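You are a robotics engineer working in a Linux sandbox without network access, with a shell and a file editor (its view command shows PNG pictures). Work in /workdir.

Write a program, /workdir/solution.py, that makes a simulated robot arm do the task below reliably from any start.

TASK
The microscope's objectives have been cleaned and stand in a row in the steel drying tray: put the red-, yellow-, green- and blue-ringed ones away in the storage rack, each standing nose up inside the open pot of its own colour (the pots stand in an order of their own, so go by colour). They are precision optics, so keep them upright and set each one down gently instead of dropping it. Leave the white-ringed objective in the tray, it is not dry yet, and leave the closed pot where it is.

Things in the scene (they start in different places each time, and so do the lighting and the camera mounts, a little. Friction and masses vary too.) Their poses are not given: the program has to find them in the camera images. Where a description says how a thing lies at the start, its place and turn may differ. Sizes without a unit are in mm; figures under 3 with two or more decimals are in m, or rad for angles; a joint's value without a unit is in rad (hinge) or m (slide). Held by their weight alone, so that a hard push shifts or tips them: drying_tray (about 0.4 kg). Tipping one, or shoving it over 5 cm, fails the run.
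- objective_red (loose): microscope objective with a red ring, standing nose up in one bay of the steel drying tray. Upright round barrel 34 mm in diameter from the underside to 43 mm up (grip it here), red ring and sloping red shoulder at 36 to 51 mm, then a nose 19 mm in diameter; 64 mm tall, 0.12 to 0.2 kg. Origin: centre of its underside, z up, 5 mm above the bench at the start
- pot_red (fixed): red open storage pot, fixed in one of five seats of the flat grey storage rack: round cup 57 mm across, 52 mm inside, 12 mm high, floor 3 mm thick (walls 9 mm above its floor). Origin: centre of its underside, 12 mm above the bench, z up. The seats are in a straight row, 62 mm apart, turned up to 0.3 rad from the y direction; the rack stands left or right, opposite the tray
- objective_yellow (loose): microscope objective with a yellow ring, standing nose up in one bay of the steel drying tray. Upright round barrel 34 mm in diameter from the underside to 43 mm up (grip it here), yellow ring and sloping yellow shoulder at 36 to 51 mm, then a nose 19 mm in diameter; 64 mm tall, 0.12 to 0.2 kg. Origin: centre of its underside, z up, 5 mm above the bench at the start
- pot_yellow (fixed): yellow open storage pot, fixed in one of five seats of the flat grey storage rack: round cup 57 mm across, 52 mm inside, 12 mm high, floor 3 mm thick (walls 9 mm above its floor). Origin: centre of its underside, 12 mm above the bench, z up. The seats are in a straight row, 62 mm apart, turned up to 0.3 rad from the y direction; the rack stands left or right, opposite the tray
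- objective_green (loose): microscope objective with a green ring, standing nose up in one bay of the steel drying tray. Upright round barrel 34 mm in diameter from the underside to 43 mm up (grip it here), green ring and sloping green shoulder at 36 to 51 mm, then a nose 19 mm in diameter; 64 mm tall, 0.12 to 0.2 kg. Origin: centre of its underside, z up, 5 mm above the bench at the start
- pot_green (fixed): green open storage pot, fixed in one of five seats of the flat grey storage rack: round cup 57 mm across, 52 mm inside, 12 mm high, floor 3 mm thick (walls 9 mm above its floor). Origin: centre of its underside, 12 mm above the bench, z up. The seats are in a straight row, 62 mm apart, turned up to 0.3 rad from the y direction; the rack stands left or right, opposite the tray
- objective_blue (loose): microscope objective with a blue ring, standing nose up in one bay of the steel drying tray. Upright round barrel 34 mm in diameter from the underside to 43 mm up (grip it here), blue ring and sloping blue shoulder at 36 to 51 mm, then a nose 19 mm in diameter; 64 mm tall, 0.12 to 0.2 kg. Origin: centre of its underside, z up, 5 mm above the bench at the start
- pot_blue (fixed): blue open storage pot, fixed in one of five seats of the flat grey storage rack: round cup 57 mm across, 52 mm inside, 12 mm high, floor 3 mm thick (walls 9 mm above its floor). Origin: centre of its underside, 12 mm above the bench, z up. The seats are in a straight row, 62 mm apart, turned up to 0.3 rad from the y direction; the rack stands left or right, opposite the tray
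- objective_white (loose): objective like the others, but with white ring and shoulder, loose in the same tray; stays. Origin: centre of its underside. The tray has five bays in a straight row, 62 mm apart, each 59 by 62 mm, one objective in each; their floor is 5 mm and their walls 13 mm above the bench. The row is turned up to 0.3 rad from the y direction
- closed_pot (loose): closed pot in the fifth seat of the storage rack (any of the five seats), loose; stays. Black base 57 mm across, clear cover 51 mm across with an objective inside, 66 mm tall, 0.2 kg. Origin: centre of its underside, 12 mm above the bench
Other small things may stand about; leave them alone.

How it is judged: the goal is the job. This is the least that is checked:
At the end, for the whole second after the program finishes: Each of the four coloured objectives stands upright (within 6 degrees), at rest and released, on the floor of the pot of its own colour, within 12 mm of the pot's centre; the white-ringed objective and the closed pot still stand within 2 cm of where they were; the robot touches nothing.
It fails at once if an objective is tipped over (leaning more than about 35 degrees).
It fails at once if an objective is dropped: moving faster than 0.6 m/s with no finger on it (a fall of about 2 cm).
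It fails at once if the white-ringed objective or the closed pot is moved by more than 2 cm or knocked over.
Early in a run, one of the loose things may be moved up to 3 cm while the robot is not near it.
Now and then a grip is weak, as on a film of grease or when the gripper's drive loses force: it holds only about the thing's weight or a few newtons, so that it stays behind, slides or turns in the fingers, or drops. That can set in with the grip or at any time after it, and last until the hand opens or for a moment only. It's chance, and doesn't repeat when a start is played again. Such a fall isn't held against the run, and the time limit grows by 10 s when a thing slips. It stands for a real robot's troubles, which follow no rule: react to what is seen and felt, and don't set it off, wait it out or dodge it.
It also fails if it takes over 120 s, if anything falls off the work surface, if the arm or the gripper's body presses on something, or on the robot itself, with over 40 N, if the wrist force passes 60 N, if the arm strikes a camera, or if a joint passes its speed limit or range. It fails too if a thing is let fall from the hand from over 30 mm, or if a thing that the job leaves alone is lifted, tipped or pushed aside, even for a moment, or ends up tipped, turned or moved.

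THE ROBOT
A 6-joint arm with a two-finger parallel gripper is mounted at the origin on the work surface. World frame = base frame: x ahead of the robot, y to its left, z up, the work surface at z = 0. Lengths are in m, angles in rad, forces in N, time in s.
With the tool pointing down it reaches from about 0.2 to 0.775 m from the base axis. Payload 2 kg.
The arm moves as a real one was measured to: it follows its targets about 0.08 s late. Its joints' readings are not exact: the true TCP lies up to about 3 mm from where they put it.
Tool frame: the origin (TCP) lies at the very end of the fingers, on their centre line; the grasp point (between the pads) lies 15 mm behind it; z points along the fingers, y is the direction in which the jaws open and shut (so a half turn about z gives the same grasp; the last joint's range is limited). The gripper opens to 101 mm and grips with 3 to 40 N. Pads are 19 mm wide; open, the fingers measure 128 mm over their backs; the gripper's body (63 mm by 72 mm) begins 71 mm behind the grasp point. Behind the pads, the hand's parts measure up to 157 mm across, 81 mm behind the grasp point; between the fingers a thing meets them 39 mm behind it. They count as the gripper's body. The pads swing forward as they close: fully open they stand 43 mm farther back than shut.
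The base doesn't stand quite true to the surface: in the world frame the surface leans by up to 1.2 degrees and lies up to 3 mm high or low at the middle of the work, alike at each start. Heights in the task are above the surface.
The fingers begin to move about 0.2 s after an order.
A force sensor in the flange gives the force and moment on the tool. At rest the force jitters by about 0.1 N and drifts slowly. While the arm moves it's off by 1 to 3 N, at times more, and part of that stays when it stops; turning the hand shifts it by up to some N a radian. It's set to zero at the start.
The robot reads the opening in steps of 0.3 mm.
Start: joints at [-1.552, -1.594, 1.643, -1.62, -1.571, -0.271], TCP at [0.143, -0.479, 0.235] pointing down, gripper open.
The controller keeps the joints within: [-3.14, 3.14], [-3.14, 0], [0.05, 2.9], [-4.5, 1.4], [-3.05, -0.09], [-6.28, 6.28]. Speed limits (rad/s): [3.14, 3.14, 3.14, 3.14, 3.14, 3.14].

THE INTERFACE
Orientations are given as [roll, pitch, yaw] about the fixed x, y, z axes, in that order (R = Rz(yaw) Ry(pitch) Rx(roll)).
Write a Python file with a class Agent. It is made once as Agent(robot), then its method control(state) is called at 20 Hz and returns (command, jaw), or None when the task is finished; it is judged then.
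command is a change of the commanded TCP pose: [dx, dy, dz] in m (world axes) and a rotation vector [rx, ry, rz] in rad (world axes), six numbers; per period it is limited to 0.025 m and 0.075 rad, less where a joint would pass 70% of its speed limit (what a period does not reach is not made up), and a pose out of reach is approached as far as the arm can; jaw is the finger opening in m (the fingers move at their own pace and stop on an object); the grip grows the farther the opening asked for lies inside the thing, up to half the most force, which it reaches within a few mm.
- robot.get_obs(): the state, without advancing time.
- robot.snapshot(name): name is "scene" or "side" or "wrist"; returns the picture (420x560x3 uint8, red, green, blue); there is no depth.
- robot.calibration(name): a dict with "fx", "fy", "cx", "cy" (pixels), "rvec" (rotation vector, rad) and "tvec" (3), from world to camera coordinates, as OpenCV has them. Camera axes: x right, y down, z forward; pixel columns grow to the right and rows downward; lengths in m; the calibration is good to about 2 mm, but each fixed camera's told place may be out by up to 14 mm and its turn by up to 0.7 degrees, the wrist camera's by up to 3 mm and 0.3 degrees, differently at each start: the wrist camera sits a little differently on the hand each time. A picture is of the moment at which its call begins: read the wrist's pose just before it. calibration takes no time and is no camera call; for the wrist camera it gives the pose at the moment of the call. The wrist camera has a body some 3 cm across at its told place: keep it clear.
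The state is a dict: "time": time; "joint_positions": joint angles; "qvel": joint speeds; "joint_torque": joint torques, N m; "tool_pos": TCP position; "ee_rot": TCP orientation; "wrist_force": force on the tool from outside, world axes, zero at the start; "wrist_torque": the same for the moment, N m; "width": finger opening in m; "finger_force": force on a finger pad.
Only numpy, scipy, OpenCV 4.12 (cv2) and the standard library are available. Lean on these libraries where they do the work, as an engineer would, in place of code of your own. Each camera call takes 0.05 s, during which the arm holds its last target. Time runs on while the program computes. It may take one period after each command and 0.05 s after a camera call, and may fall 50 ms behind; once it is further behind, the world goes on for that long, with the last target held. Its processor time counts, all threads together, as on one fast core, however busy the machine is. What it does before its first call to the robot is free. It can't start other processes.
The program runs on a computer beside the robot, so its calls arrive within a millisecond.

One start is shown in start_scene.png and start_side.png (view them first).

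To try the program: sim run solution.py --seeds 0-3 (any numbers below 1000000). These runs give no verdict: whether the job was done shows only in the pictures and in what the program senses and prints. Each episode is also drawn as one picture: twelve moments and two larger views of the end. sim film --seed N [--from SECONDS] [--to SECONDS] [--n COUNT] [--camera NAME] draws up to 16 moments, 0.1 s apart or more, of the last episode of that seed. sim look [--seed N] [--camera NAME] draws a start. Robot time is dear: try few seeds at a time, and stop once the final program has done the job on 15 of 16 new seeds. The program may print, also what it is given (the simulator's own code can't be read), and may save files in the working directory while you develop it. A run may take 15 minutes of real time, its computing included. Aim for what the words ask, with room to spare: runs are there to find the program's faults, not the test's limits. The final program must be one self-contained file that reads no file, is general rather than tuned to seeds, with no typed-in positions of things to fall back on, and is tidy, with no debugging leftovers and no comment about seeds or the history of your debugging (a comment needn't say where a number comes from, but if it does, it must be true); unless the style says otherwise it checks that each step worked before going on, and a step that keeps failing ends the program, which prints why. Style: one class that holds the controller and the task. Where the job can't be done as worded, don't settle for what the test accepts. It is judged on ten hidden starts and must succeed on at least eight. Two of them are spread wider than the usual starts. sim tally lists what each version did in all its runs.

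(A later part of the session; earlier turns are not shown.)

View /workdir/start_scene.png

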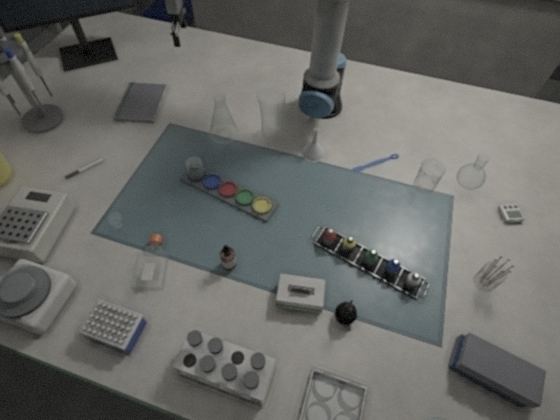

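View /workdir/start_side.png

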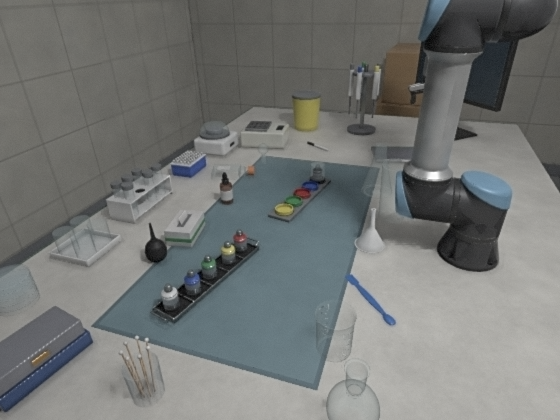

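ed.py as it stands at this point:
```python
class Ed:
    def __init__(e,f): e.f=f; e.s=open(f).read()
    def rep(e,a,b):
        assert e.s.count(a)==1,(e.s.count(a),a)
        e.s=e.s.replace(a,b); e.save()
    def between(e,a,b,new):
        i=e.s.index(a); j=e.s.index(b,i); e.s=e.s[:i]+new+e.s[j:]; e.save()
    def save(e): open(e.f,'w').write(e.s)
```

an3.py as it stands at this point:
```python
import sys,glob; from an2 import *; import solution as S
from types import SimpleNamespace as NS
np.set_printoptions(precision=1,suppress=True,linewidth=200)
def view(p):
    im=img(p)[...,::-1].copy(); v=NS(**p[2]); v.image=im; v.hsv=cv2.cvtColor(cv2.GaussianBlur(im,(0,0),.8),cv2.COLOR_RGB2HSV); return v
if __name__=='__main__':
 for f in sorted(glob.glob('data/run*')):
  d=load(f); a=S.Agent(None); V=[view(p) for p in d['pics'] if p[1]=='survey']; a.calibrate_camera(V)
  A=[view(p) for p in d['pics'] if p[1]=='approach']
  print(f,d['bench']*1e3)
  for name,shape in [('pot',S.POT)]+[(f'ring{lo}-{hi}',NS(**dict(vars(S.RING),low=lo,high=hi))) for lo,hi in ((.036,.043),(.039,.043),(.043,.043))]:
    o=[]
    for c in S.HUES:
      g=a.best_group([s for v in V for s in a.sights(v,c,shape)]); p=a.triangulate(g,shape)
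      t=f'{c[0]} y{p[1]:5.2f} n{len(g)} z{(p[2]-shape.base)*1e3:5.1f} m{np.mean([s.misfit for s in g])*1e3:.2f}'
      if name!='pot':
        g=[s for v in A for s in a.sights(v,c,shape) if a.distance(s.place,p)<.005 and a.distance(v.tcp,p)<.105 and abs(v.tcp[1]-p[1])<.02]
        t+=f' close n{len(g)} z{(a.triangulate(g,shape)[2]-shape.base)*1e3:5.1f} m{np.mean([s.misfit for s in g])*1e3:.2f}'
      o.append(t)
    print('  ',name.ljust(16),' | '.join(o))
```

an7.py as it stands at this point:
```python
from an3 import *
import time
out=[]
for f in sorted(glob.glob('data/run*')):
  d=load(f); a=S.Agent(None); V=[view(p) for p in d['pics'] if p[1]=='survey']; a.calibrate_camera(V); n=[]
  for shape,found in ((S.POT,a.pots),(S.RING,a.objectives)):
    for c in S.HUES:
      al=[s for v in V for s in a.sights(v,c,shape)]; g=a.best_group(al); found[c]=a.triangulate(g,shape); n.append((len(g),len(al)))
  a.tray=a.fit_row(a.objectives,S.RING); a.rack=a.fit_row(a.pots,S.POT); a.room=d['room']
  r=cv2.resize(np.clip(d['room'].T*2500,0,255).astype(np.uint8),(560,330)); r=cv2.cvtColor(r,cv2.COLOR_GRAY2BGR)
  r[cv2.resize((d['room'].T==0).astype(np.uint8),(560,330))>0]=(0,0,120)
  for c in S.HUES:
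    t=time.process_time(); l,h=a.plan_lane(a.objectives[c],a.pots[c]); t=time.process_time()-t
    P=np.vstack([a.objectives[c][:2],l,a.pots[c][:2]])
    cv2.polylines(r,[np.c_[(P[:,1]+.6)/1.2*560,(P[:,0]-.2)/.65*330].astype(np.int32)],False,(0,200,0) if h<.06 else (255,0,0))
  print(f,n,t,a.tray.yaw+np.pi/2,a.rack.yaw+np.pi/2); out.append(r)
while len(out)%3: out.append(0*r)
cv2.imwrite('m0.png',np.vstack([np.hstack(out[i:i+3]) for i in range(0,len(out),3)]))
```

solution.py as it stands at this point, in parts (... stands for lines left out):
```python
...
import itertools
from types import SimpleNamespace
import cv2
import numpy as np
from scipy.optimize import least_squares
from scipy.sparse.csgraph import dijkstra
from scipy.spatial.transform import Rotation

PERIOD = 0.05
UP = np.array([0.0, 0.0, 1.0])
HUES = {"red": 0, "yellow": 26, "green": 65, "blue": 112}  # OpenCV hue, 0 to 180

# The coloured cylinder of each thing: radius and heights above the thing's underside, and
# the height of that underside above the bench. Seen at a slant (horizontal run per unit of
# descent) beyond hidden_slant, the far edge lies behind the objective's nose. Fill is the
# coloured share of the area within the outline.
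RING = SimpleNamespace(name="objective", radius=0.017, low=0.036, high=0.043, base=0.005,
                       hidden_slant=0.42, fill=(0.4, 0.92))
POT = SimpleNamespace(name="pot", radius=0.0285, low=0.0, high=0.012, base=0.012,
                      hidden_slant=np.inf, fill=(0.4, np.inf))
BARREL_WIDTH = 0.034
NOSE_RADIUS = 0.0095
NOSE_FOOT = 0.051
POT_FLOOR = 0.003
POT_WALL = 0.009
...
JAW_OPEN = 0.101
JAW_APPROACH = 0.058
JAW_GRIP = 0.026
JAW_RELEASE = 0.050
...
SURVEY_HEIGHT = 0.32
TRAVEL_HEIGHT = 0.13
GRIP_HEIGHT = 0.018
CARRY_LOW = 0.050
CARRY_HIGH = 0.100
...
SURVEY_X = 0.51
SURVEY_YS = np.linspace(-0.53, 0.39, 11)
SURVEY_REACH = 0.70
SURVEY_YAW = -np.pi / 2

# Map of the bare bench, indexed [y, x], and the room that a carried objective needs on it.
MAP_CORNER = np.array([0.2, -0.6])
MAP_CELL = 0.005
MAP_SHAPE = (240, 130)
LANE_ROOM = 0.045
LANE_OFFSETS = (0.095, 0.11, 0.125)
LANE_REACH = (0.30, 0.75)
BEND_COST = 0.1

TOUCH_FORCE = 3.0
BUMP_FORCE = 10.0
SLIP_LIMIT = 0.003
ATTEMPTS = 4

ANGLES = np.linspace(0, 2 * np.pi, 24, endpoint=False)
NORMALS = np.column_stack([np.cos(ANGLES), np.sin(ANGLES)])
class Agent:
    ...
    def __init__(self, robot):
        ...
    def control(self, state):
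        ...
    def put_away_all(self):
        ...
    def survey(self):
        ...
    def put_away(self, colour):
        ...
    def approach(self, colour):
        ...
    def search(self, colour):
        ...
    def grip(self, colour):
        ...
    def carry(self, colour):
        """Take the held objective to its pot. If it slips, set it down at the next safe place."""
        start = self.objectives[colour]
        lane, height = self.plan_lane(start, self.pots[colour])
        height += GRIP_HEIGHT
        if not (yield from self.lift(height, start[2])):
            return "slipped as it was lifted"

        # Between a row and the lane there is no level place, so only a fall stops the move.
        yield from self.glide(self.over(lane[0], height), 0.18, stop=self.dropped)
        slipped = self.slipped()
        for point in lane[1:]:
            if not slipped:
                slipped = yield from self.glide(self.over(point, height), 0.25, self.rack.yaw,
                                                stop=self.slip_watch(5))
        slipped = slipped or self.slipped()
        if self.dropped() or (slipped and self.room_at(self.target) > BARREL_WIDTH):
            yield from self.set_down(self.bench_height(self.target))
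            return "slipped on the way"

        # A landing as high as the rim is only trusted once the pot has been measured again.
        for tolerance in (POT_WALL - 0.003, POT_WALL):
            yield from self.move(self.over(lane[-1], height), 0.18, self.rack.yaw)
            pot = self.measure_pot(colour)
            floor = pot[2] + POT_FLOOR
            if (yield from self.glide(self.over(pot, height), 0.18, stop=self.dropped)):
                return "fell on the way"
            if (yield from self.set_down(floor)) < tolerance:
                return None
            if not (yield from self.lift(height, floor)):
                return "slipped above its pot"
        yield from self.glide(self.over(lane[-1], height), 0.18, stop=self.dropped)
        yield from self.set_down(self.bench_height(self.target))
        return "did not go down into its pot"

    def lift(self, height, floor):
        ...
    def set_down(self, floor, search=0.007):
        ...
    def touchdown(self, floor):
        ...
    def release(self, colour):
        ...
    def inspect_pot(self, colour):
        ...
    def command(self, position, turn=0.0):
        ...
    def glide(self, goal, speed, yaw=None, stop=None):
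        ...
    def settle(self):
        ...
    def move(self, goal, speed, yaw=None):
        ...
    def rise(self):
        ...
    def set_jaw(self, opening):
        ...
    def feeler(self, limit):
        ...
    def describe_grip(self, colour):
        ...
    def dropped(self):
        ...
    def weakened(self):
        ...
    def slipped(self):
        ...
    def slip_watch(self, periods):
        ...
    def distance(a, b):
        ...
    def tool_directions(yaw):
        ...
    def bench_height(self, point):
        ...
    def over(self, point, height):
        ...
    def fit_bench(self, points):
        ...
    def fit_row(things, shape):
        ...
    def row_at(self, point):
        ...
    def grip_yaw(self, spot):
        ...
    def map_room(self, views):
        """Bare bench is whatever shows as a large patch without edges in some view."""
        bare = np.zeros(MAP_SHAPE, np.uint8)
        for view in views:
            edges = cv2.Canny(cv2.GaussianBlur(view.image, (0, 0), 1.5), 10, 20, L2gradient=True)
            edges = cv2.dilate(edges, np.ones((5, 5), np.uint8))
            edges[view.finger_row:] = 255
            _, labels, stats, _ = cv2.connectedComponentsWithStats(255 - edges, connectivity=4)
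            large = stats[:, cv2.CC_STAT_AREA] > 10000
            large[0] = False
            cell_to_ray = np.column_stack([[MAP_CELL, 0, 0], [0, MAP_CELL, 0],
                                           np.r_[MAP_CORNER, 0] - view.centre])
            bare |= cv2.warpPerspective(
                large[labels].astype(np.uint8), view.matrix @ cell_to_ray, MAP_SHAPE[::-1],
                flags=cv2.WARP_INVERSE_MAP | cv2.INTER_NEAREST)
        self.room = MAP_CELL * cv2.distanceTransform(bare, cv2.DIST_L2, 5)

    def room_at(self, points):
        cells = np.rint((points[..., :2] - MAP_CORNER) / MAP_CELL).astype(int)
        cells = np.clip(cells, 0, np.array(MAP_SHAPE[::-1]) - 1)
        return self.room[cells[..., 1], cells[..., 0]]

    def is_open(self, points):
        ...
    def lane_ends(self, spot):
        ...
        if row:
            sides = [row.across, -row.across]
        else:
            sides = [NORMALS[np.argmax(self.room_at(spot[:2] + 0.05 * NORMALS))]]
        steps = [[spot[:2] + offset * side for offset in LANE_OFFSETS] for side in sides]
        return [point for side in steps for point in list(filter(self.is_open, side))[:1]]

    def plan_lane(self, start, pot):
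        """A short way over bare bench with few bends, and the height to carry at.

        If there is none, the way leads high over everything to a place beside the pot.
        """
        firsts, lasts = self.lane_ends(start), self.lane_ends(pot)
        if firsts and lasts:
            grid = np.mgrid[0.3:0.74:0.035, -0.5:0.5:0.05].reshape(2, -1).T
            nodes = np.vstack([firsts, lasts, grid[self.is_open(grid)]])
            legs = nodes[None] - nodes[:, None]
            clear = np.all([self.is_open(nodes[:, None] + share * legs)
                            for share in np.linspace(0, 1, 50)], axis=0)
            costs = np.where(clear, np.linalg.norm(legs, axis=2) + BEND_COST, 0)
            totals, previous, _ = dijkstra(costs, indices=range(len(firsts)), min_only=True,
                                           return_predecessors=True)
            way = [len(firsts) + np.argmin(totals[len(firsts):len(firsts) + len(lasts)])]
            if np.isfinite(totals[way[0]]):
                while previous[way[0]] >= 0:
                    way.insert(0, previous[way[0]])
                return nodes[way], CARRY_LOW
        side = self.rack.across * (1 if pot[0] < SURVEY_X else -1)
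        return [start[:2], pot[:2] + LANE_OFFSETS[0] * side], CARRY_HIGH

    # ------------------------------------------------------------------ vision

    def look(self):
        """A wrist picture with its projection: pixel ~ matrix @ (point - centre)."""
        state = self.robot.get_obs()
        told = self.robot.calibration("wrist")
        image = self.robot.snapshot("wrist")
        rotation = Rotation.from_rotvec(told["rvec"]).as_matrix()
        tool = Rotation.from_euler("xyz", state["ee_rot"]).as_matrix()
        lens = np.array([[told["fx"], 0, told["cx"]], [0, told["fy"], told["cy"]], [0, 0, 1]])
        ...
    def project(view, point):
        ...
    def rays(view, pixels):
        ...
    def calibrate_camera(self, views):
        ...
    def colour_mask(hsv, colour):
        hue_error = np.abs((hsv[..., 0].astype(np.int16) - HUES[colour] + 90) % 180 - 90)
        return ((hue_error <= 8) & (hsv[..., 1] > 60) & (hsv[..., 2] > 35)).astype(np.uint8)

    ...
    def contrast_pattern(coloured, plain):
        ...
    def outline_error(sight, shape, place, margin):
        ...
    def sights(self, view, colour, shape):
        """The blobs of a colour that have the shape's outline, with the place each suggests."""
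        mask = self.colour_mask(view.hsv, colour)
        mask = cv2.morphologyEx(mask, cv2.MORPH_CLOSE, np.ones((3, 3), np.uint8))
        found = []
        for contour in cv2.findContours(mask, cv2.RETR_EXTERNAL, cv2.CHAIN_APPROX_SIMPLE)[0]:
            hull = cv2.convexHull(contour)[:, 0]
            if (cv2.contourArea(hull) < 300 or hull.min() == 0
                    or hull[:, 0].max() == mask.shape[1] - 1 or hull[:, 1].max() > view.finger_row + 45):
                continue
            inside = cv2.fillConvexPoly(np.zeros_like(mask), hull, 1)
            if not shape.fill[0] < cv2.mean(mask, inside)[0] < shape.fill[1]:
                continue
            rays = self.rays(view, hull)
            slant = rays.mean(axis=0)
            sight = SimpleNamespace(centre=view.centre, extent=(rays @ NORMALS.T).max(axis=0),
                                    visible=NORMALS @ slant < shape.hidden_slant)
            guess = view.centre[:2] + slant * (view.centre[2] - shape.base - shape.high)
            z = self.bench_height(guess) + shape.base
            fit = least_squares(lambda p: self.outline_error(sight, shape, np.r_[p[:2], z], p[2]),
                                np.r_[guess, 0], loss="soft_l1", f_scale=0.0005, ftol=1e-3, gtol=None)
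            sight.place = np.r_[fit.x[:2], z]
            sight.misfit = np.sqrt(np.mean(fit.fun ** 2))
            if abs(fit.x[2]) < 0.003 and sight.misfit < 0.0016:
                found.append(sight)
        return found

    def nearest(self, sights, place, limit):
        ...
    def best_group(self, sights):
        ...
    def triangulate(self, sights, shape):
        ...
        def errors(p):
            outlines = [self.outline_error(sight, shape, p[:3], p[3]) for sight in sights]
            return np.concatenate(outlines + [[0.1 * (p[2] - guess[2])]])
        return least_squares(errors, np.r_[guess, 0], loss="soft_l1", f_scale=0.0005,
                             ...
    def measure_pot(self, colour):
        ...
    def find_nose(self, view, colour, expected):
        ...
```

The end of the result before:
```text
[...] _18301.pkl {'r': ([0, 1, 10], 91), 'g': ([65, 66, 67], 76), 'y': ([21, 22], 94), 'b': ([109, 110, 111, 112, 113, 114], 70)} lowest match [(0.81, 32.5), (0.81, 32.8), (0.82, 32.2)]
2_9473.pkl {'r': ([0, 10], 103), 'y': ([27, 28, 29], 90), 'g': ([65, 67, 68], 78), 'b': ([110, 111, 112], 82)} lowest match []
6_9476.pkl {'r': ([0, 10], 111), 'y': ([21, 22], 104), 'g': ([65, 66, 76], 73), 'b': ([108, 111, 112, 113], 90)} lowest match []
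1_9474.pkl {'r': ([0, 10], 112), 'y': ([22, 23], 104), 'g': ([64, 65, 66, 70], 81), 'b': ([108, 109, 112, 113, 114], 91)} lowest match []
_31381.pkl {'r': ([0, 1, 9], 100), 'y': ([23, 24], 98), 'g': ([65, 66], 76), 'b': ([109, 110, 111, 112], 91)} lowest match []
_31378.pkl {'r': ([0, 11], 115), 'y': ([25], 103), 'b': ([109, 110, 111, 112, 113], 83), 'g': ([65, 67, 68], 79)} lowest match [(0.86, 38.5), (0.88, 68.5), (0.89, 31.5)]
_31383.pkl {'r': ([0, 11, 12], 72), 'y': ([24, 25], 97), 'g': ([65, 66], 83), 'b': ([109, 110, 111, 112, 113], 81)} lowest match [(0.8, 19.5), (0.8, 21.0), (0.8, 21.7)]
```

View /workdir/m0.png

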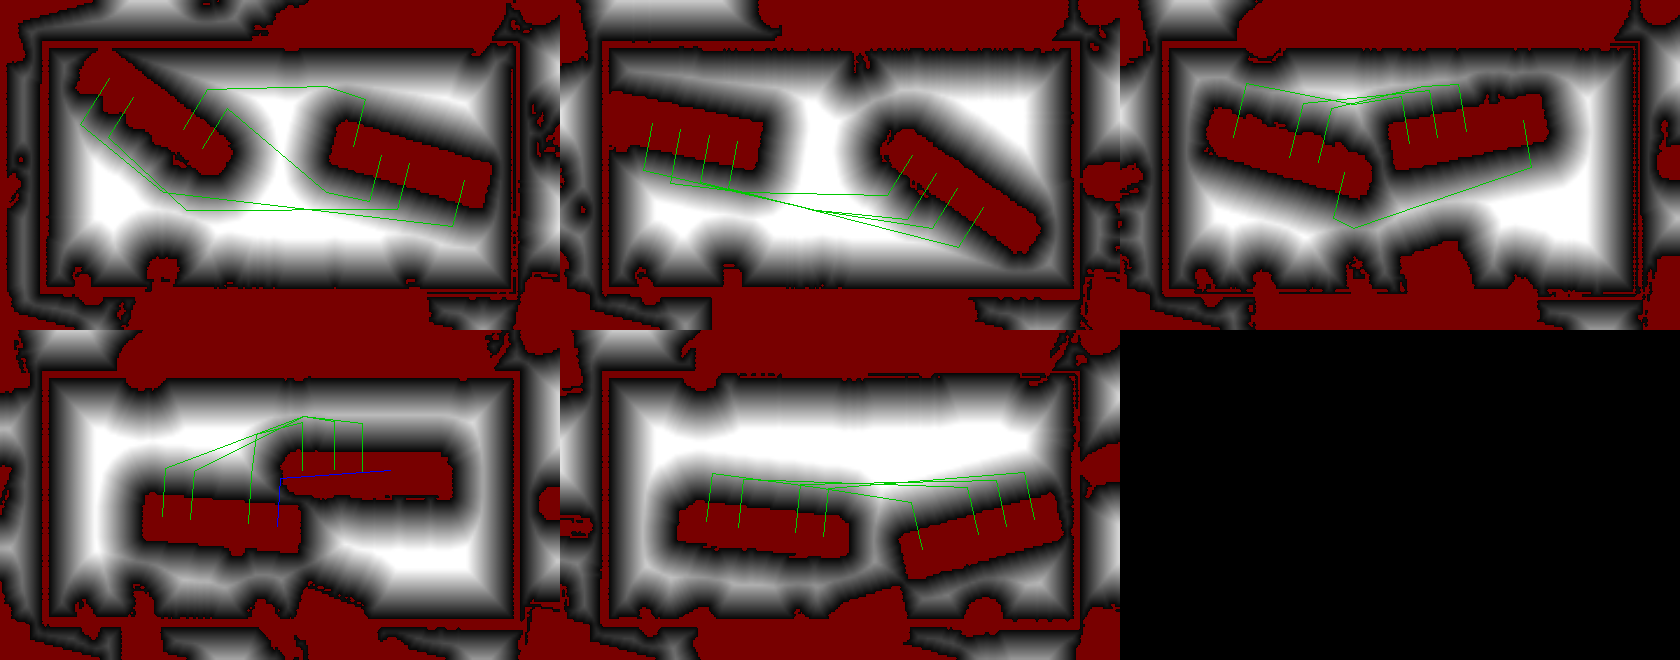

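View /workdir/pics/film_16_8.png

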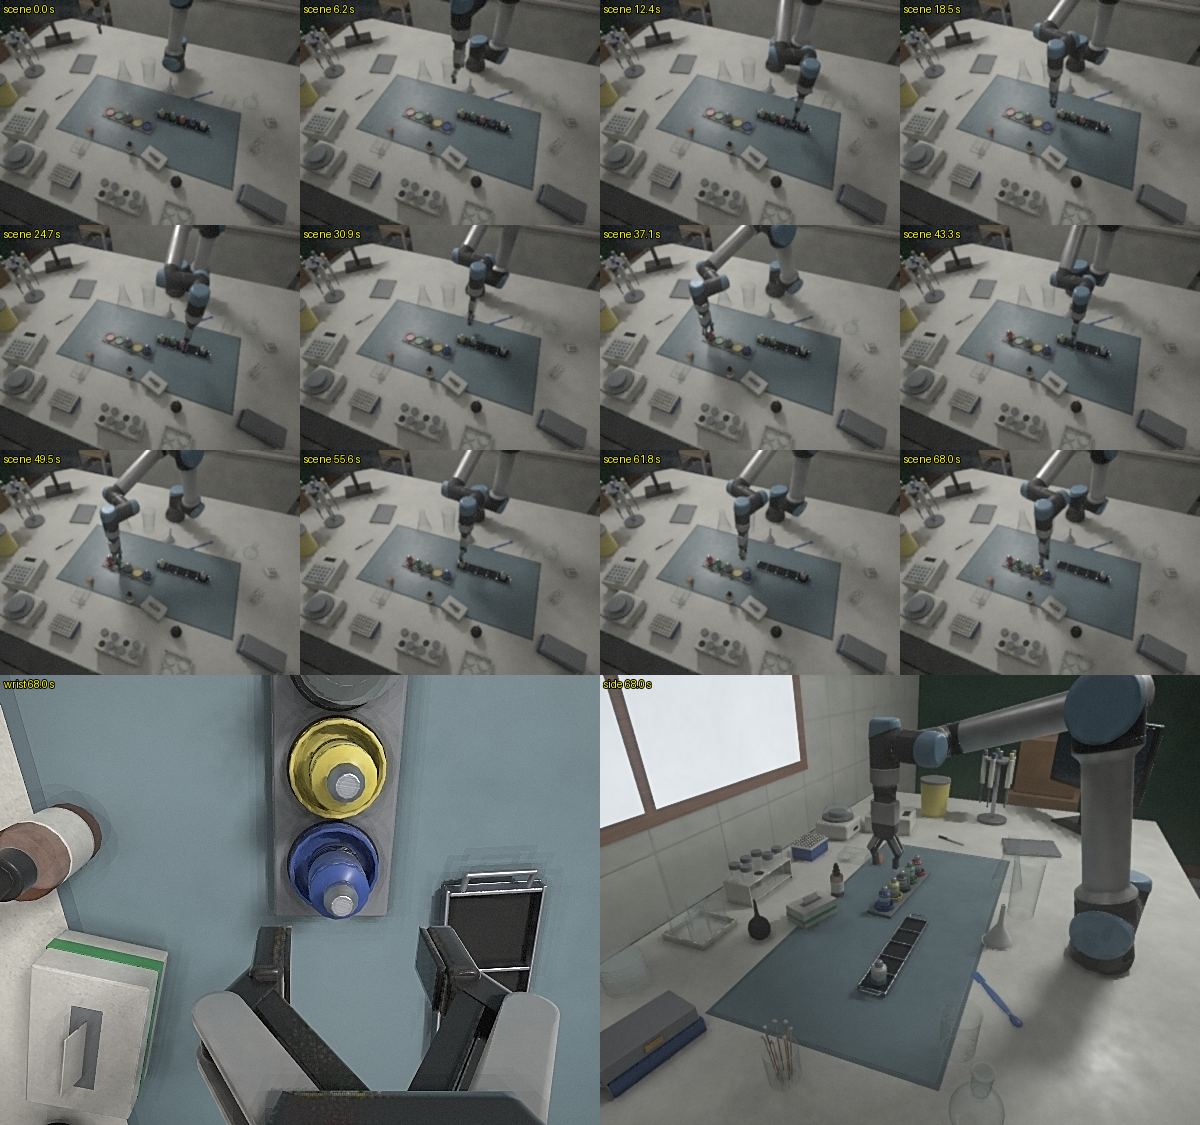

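```bash
cd /workdir; python3 - <<'E'
from ed import Ed
e=Ed('solution.py')
e.rep('HUES = {"red": 0, "yellow": 26, "green": 65, "blue": 112}  # OpenCV hue, 0 to 180','''# OpenCV hue (0 to 180) of each colour and its tolerance; red's is narrow to keep orange out.
HUES = {"red": (0, 5), "yellow": (25, 9), "green": (66, 11), "blue": (112, 8)}''')
e.rep('''        hue_error = np.abs((hsv[..., 0].astype(np.int16) - HUES[colour] + 90) % 180 - 90)
        return ((hue_error <= 8) &''','''        hue, tolerance = HUES[colour]
        hue_error = np.abs((hsv[..., 0].astype(np.int16) - hue + 90) % 180 - 90)
        return ((hue_error <= tolerance) &''')
e.between("    def plan_lane(self","    # ------------------------------------------------------------------ vision",'''    def plan_lane(self, start, pot):
        """A short way over bare bench with few bends, and the height to carry at.

        Where a row is hemmed in, or no way is open, the objective goes high over everything.
        """
        grid = np.mgrid[0.3:0.74:0.035, -0.5:0.5:0.05].reshape(2, -1).T
        grid = grid[self.is_open(grid)]
        firsts, lasts = self.lane_ends(start), self.lane_ends(pot)
        height = CARRY_LOW if firsts and lasts else CARRY_HIGH
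        if len(grid):
            firsts = firsts or [min(grid, key=lambda point: self.distance(point, start))]
            lasts = lasts or [min(grid, key=lambda point: self.distance(point, pot))]
            nodes = np.vstack([firsts, lasts, grid])
            legs = nodes[None] - nodes[:, None]
            clear = np.all([self.is_open(nodes[:, None] + share * legs)
                            for share in np.linspace(0, 1, 50)], axis=0)
            costs = np.where(clear, np.linalg.norm(legs, axis=2) + BEND_COST, 0)
            totals, previous, _ = dijkstra(costs, indices=range(len(firsts)), min_only=True,
                                           return_predecessors=True)
            way = [len(firsts) + np.argmin(totals[len(firsts):len(firsts) + len(lasts)])]
            if np.isfinite(totals[way[0]]):
                while previous[way[0]] >= 0:
                    way.insert(0, previous[way[0]])
                return nodes[way], height
        side = self.rack.across * (1 if pot[0] < SURVEY_X else -1)
        return [start[:2], pot[:2] + LANE_OFFSETS[0] * side], CARRY_HIGH

''')
e.rep('''np.r_[guess, 0], loss="soft_l1", f_scale=0.0005, ftol=1e-3, gtol=None)''','''np.r_[guess, 0], loss="cauchy", f_scale=0.0007, ftol=1e-3, gtol=None)''')
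e.rep('''loss="soft_l1", f_scale=0.0005,
''','''loss="cauchy", f_scale=0.0007,
''')
e.rep("            sight.misfit = np.sqrt(np.mean(fit.fun ** 2))\n","            sight.misfit = np.percentile(np.abs(fit.fun), 70)  # part of the edge may be hidden\n")
E
python3 an7.py; cat > an9.py <<'E'
from an3 import *
for f in sorted(glob.glob('data/run*')+glob.glob('old/run*')):
  d=load(f); a=S.Agent(None); V=[view(p) for p in d['pics'] if p[1]=='survey']; a.calibrate_camera(V); o=[]
  for shape in (S.POT,S.RING):
    for c in S.HUES:
      al=[s for v in V for s in a.sights(v,c,shape)]; g=a.best_group(al); p=a.triangulate(g,shape)
      o.append('%d/%d m%.1f z%.0f'%(len(g),len(al),max(s.misfit for s in g)*1e3,(p[2]-shape.base)*1e3))
      for s in al:
        if not any(s is x for x in g): print('     stray',shape.name,c,s.place*1e3,s.misfit)
  print(f[-10:],' | '.join(o))
E
python3 an9.py
```

```text
data/run_14712317_31382.pkl [(3, 3), (4, 4), (2, 2), (3, 3), (4, 4), (3, 3), (4, 4), (3, 3)] 0.02112791700000005 -0.5928732227020266 -0.27847817352009896
data/run_14865468_18300.pkl [(3, 3), (3, 3), (4, 4), (4, 4), (4, 4), (4, 4), (3, 3), (3, 3)] 0.021535246000000008 -0.5966839826940635 -0.1992668197951455
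data/run_14873276_18303.pkl [(4, 4), (3, 3), (4, 4), (3, 3), (3, 3), (4, 4), (4, 4), (3, 3)] 0.016109992000000073 -0.2702102580974908 0.1883172280700136
data/run_14878022_18304.pkl [(3, 3), (3, 3), (3, 3), (3, 3), (3, 3), (4, 4), (3, 3), (4, 4)] 0.01772332299999979 0.00021979838084051906 -0.07695615818797008
data/run_14880928_18301.pkl [(3, 3), (4, 4), (2, 2), (3, 3), (4, 4), (3, 3), (3, 3), (4, 4)] 0.02179726699999973 -0.1154116942165726 0.24165395257834765
_31382.pkl 3/3 m1.1 z-3 | 4/4 m1.3 z-2 | 2/2 m1.3 z-8 | 3/3 m1.1 z-2 | 4/4 m0.8 z1 | 3/3 m0.9 z-0 | 4/4 m1.1 z1 | 3/3 m0.7 z-3
_18300.pkl 3/3 m0.7 z-5 | 3/3 m1.0 z-4 | 4/4 m0.9 z-4 | 4/4 m0.6 z-3 | 4/4 m0.9 z2 | 4/4 m0.7 z5 | 3/3 m1.0 z4 | 3/3 m0.9 z3
_18303.pkl 4/4 m0.5 z1 | 3/3 m1.4 z0 | 4/4 m1.0 z-1 | 3/3 m0.5 z0 | 3/3 m0.6 z2 | 4/4 m0.8 z1 | 4/4 m0.5 z3 | 3/3 m0.6 z0
_18304.pkl 3/3 m0.7 z-2 | 3/3 m1.4 z-1 | 3/3 m0.8 z-1 | 3/3 m0.6 z1 | 3/3 m0.5 z4 | 4/4 m0.7 z5 | 3/3 m0.7 z5 | 4/4 m0.7 z3
_18301.pkl 3/3 m0.9 z2 | 4/4 m0.8 z2 | 2/2 m1.1 z3 | 3/3 m1.1 z-0 | 4/4 m0.6 z4 | 3/3 m0.7 z6 | 3/3 m0.8 z9 | 4/4 m1.0 z3
2_9473.pkl 2/2 m0.6 z0 | 2/2 m0.7 z3 | 3/3 m1.5 z3 | 2/2 m0.9 z2 | 3/3 m0.7 z3 | 2/2 m0.8 z6 | 3/3 m1.2 z3 | 2/2 m0.6 z4
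6_9476.pkl 3/3 m1.1 z1 | 3/3 m0.5 z1 | 3/3 m1.3 z3 | 2/2 m0.7 z0 | 2/2 m0.5 z6 | 2/2 m0.5 z4 | 2/2 m0.6 z5 | 3/3 m0.6 z2
1_9474.pkl 2/2 m0.6 z-3 | 1/1 m0.3 z-0 | 2/2 m0.9 z-7 | 2/2 m0.6 z-4 | 2/2 m0.8 z5 | 3/3 m0.8 z5 | 2/2 m0.8 z5 | 3/3 m0.4 z1
_31381.pkl 3/3 m0.7 z-4 | 2/2 m0.6 z-2 | 4/4 m1.1 z-4 | 3/3 m0.6 z-3 | 4/4 m0.8 z1 | 4/4 m1.1 z4 | 3/3 m0.9 z9 | 3/3 m0.6 z4
_31378.pkl 3/3 m0.7 z1 | 3/3 m0.5 z1 | 3/3 m1.5 z2 | 3/3 m0.8 z2 | 3/3 m0.5 z3 | 4/4 m0.9 z2 | 4/4 m0.8 z4 | 4/4 m0.5 z3
     stray objective blue [299.  163.7   5. ] 0.0015973363693808848
_31383.pkl 3/3 m1.0 z1 | 3/3 m0.6 z1 | 3/3 m0.9 z1 | 4/4 m0.6 z2 | 3/3 m0.6 z6 | 4/4 m0.5 z8 | 4/4 m0.9 z8 | 4/5 m0.4 z6
```

```bash
cd /workdir; cat > inj_tail.py <<'E'

_Dbg=Agent
class Agent(_Dbg):
    n=0; fake=False; rim=False; drop=0
    def grip(s,c):
        s.n+=1; s.t0=None; s.fake=False
        return (yield from super().grip(c))
    def in_lane(s): return s.held is not None and s.room_at(s.target)>0.045 and s.distance(s.target,s.objectives[s.held.colour])>0.2
    def weakened(s):
        if s.n==1 and s.in_lane() and not s.fake: s.fake=True; print('INJECT false slip',s.state['time'])
        return s.fake or super().weakened()
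    def measure_pot(s,c):
        p=super().measure_pot(c)
        if s.n==3 and not s.rim: s.rim=True; print('INJECT pot offset'); return p+np.r_[0.014*s.rack.across,0]
        return p
    def control(s,st):
        r=super().control(st)
        if r is not None and s.n==5 and s.drop<4 and (s.drop or s.in_lane()):
            if not s.drop: print('INJECT drop',st['time'])
            s.drop+=1; return r[0],0.038
        return r
E
cat solution.py dbg_tail.py inj_tail.py > inj.py; sim run inj.py --seeds 10,11 2>&1
```

```text
seed 10: ran (81.93 s, 0.42 s of it while the program computed)
  peaks (forces smoothed over 0.04 s; joint_speed as a share of its limit): {'wrist_N': 15.15, 'joint_speed': 0.43}
  printed:
    cam -0.8 bench [ 0.0056  0.0142 -0.0035] res [ 0.6  0.1 -2.4 -0.2  2.2  0.   0.4 -1.2]
    t13.9 yellow [0.501  0.2674 0.0051] dz -3.0 w 33.2 f 18.1 (32, (82, 92))
    INJECT false slip 17.2417
       SLIP t17.44 sag -0.0 w 33.2 f 18.5 sc 0.84 
       SLIP t18.34 sag -0.0 w 33.2 f 18.5 sc 0.85 
       SLIP t19.94 sag -0.0 w 33.2 f 19.1 sc 0.85 
    The yellow objective slipped on the way.
    t25.3 yellow [0.5668 0.0699 0.001 ] dz -4.7 w 33.2 f 18.9 (41, (70, 92))
       SLIP t26.99 sag 5.3 w 32.7 f 23.7 sc 0.91 
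       SLIP t27.09 sag 5.3 w 32.7 f 23.7 sc 0.91 
       SLIP t27.94 sag 5.3 w 32.7 f 23.7 sc 0.91 
       SLIP t29.14 sag 5.3 w 32.7 f 24.2 sc 0.91 
    The yellow objective slipped on the way.
    t34.5 yellow [0.5665 0.0701 0.0011] dz -4.6 w 33.2 f 18.9 (40, (71, 92))
    INJECT pot offset
       pot shift [0. 0.] down 3.4 sag -1.5 minsc 0.90 nose [-0.3  0.2]
    The yellow objective stands in its pot.
    t51.4 blue [0.4823 0.2065 0.0042] dz -2.9 w 33.2 f 17.5 (31, (84, 92))
       pot shift [-1.   0.2] down 1.8 sag -0.0 minsc 0.89 nose [-1.5  1. ]
    The blue objective stands in its pot.
    t66.6 green [0.4669 0.1536 0.0042] dz -2.0 w 33.2 f 17.5 (41, (71, 89))
    INJECT drop 69.8417
       SLIP t70.34 sag -0.0 w 32.9 f 0.0 sc 0.00 
       SLIP t70.49 sag -0.0 w 26.1 f 0.0 sc 0.00 
    The green objective slipped on the way.
    The green objective was not seen standing where it was expected.
    The green objective was not seen standing where it was expected.
    The green objective was not seen standing where it was expected.
    Stopped: after 4 attempts the green objective was not seen standing where it was expected.
    /workdir/data/run_15022016_15203.pkl
seed 11: ran (87.69 s, 0.44 s of it while the program computed)
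  peaks (forces smoothed over 0.04 s; joint_speed as a share of its limit): {'wrist_N': 19.64, 'joint_speed': 0.45}
  printed:
    cam 2.4 bench [-0.0137  0.0099  0.0064] res [ 0.9 -0.  -1.2  0.2  0.8 -0.8  0.7 -1.1]
    t14.2 yellow [0.578  0.1627 0.0071] dz 2.0 w 33.2 f 18.0 (31, (82, 95))
       SLIP t14.33 sag -0.0 w 33.8 f 3.2 sc 0.95 
       SLIP t14.33 sag -0.0 w 33.8 f 3.2 sc 0.96 
    The yellow objective slipped as it was lifted.
    t19.8 yellow [0.5781 0.1629 0.0066] dz 1.6 w 33.2 f 18.1 (31, (82, 94))
       pot shift [ 1.9 -0.3] down 0.5 sag -0.0 minsc 0.84 nose [0.2 1.3]
    The yellow objective stands in its pot.
    t35.3 red [0.5357 0.1218 0.0052] dz -0.0 w 33.2 f 17.7 (31, (85, 93))
    INJECT pot offset
       pot shift [0.  0.1] down -0.0 sag -0.0 minsc 0.85 nose [0.  0.8]
    The red objective stands in its pot.
    t53.8 blue [0.4817 0.0797 0.0041] dz -1.4 w 33.2 f 17.5 (30, (86, 93))
       pot shift [ 1.9 -0.3] down 0.7 sag -0.8 minsc 0.90 nose [-0.5  0.9]
    The blue objective stands in its pot.
    t68.1 green [0.439  0.0376 0.0044] dz -1.4 w 33.2 f 17.4 (31, (77, 91))
    INJECT drop 71.2833
       SLIP t71.73 sag -0.0 w 38.1 f 0.0 sc 0.25 
       SLIP t71.88 sag -0.0 w 26.1 f 0.0 sc 0.21 
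    The green objective slipped on the way.
    t77.2 green [ 0.6182 -0.0991  0.0009] dz -1.0 w 32.9 f 19.1 (32, (79, 90))
       pot shift [ 1.8 -0.3] down 0.8 sag -0.0 minsc 0.89 nose [-0.1 -0.2]
    The green objective stands in its pot.
    Done: all four objectives stand in their pots.
    /workdir/data/run_15044862_15204.pkl
seed 10 drawn, picture: /workdir/pics/film_18_10.png
seed 11 drawn, picture: /workdir/pics/film_18_11.png
2 run
```

```bash
cd /workdir; python3 - <<'E'
from an3 import *
d=load('data/run_15022016_15203.pkl')
P=[p for p in d['pics'] if p[0]>69.7][:9]
ims=[]
for p in P:
    im=img(p); cv2.putText(im,f'{p[0]:.2f} {p[1]}',(5,20),0,.6,(0,255,255),2); ims.append(im)
cv2.imwrite('m0.png',np.vstack([np.hstack(ims[i:i+3]) for i in (0,3,6)]))
cv2.imwrite('m1.png',np.vstack([plot(d,24,47),plot(load('data/run_15044862_15204.pkl'),35,52)]))
E
sim film --seed 10 --from 69.8 --to 71.3 --n 16 --camera wrist
```

View /workdir/m0.png

View /workdir/m1.png

```text
picture: /workdir/pics/part_0_10.png
```

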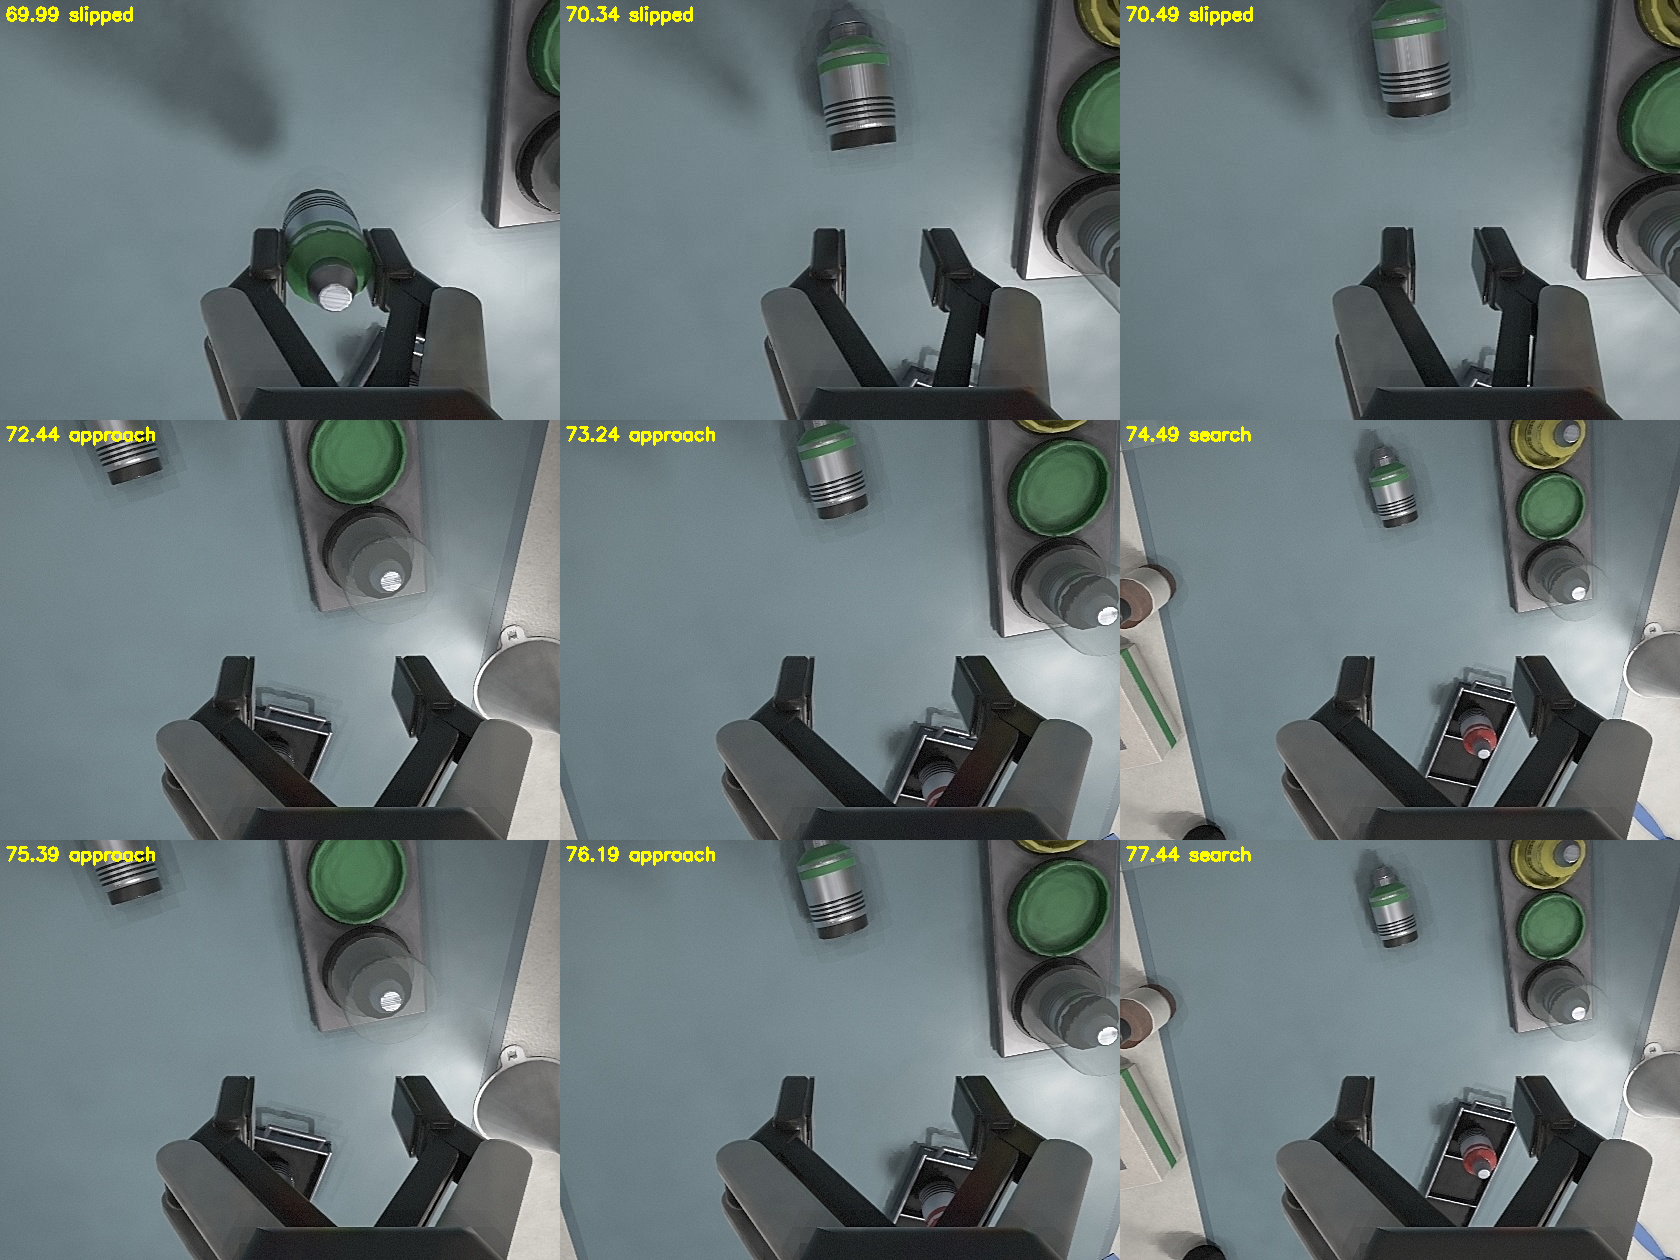

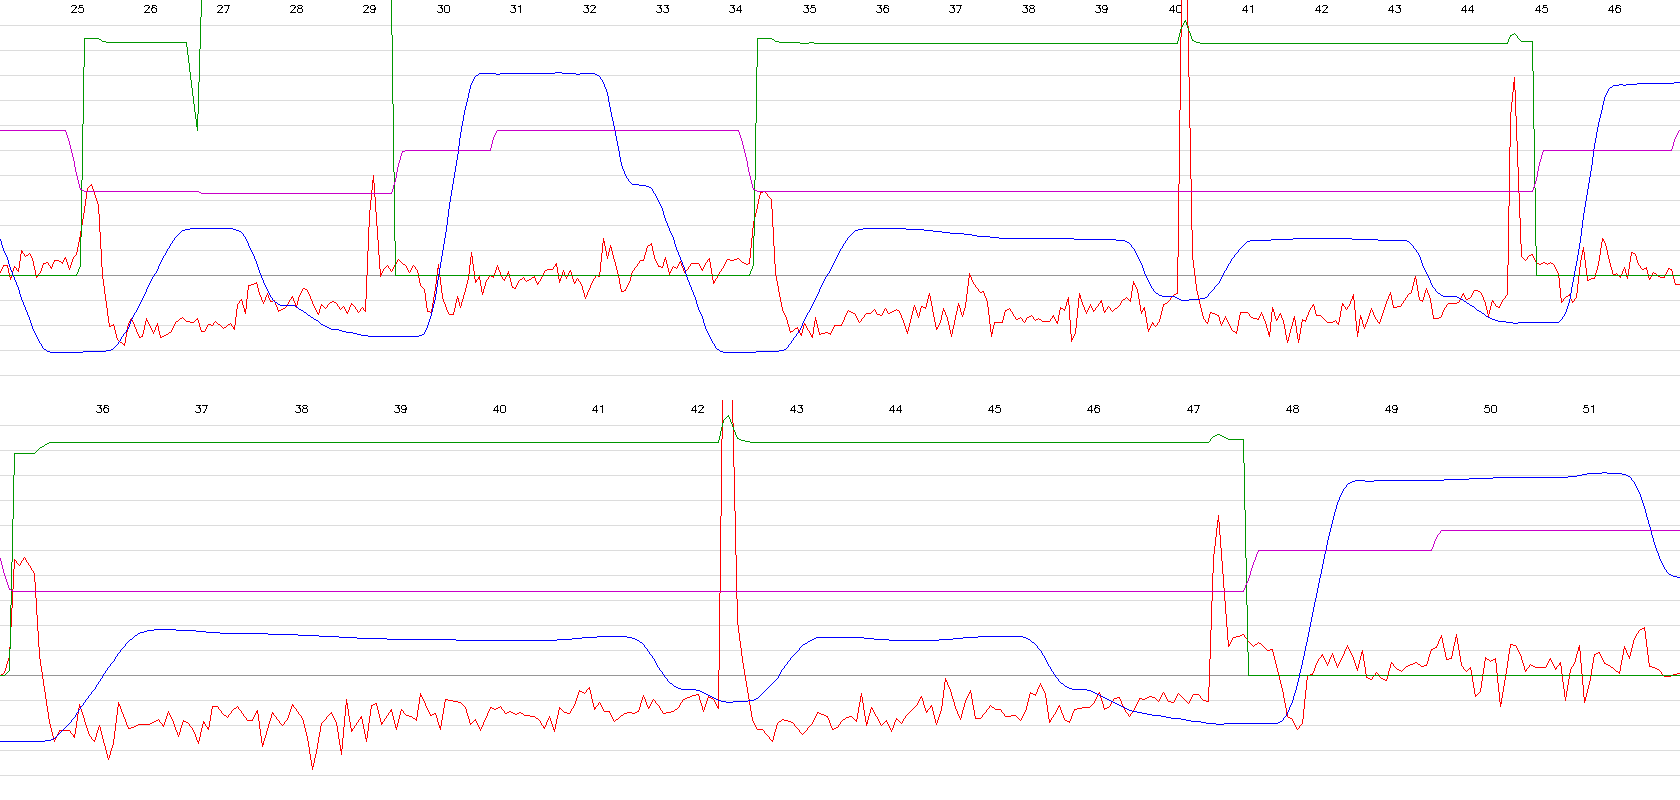

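```bash
cd /workdir; python3 - <<'E'
from an3 import *
from scipy.spatial.transform import Rotation as R
s=pickle.load(open('data/sv_0.pkl','rb'))
ims=[]
for n,im,c,st in s[:2]:
    K=np.array([[c['fx'],0,c['cx']],[0,c['fy'],c['cy']],[0,0,1]]); k=4
    big=cv2.resize(cv2.convertScaleAbs(im[...,::-1].copy(),alpha=2.2,beta=-110),None,fx=k,fy=k,interpolation=cv2.INTER_CUBIC)
    for xy in ((0.27,-0.30),(0.2,-0.16),(0.24,0.0)):
      for z in (0,.05,.1,.15,.2,.25):
        p=cv2.projectPoints(np.array([[*xy,z]]),c['rvec'],c['tvec'],K,None)[0][0,0]*k
        cv2.circle(big,tuple(map(int,p)),4,(0,0,255),-1)
    ims.append(big[200:900,700:1500] if n=='scene' else big[400:1100,1150:1950])
cv2.imwrite('m0.png',np.hstack(ims))
E
```

View /workdir/m0.png

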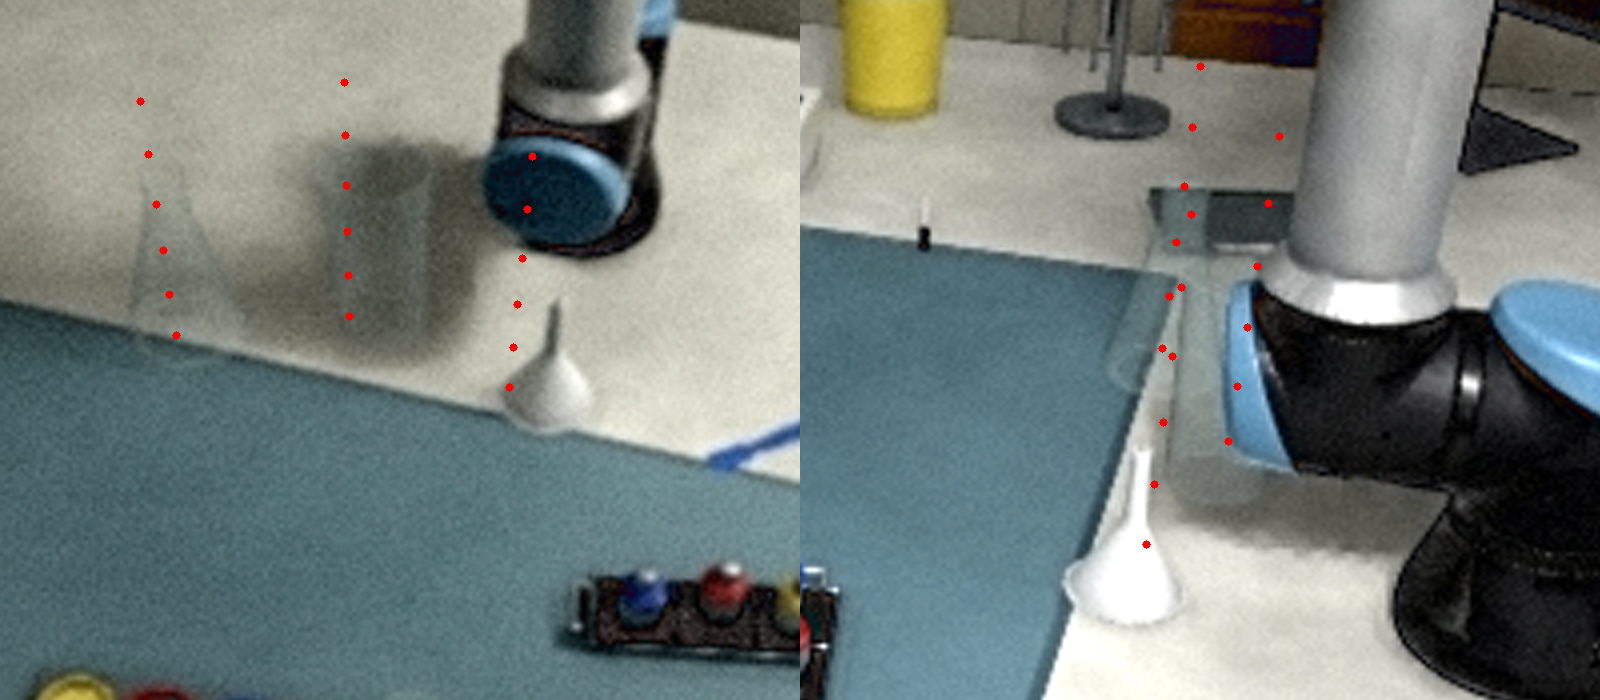

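```bash
cd /workdir; python3 - <<'E'
from ed import Ed
e=Ed('solution.py')
e.rep('''        self.room = MAP_CELL * cv2.distanceTransform(bare, cv2.DIST_L2, 5)
''','''        room = MAP_CELL * cv2.distanceTransform(bare, cv2.DIST_L2, 5)
        # Things other than the two rows may be tall enough to meet the hand's wide knuckles.
        for row in (self.tray, self.rack):
            ends = (row.middle + np.outer([-0.19, 0.19], row.along) - MAP_CORNER) / MAP_CELL
            cv2.line(bare, *ends.astype(int).tolist(), 1, int(0.14 / MAP_CELL))
        room_from_others = MAP_CELL * cv2.distanceTransform(bare, cv2.DIST_L2, 5)
        self.room = np.minimum(room, room_from_others - KNUCKLE_ROOM)
''')
e.rep("LANE_ROOM = 0.045\n","LANE_ROOM = 0.045\nKNUCKLE_ROOM = 0.025\n")
e.rep("TOUCH_FORCE =","CARRY_SPEED = 0.15  # slow, so that an objective that slips out does not topple forward\nTOUCH_FORCE =")
e.s=e.s.replace("height), 0.18,","height), CARRY_SPEED,").replace("height), 0.25, self.rack.yaw,\n                                                stop=","height), CARRY_SPEED,\n                                                self.rack.yaw, stop="); e.save()
e=Ed('an7.py'); e.rep("a.room=d['room']","a.map_room(V); d['room']=a.room"); e.rep("(d['room'].T==0)","(d['room'].T<=0)")
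E
python3 an7.py >/dev/null; grep -n CARRY_SPEED solution.py; awk 'length>104' solution.py
```

View /workdir/m0.png

```text
66:CARRY_SPEED = 0.15  # slow, so that an objective that slips out does not topple forward
208:        yield from self.glide(self.over(lane[0], height), CARRY_SPEED, stop=self.dropped)
212:                slipped = yield from self.glide(self.over(point, height), CARRY_SPEED,
221:            yield from self.move(self.over(lane[-1], height), CARRY_SPEED, self.rack.yaw)
224:            if (yield from self.glide(self.over(pot, height), CARRY_SPEED, stop=self.dropped)):
230:        yield from self.glide(self.over(lane[-1], height), CARRY_SPEED, stop=self.dropped)
        seen = view.centre[:2] + self.rays(view, np.reshape(corners, (-1, 2))) * (view.centre[2] - tips[2])
                    or hull[:, 0].max() == mask.shape[1] - 1 or hull[:, 1].max() > view.finger_row + 45):
```

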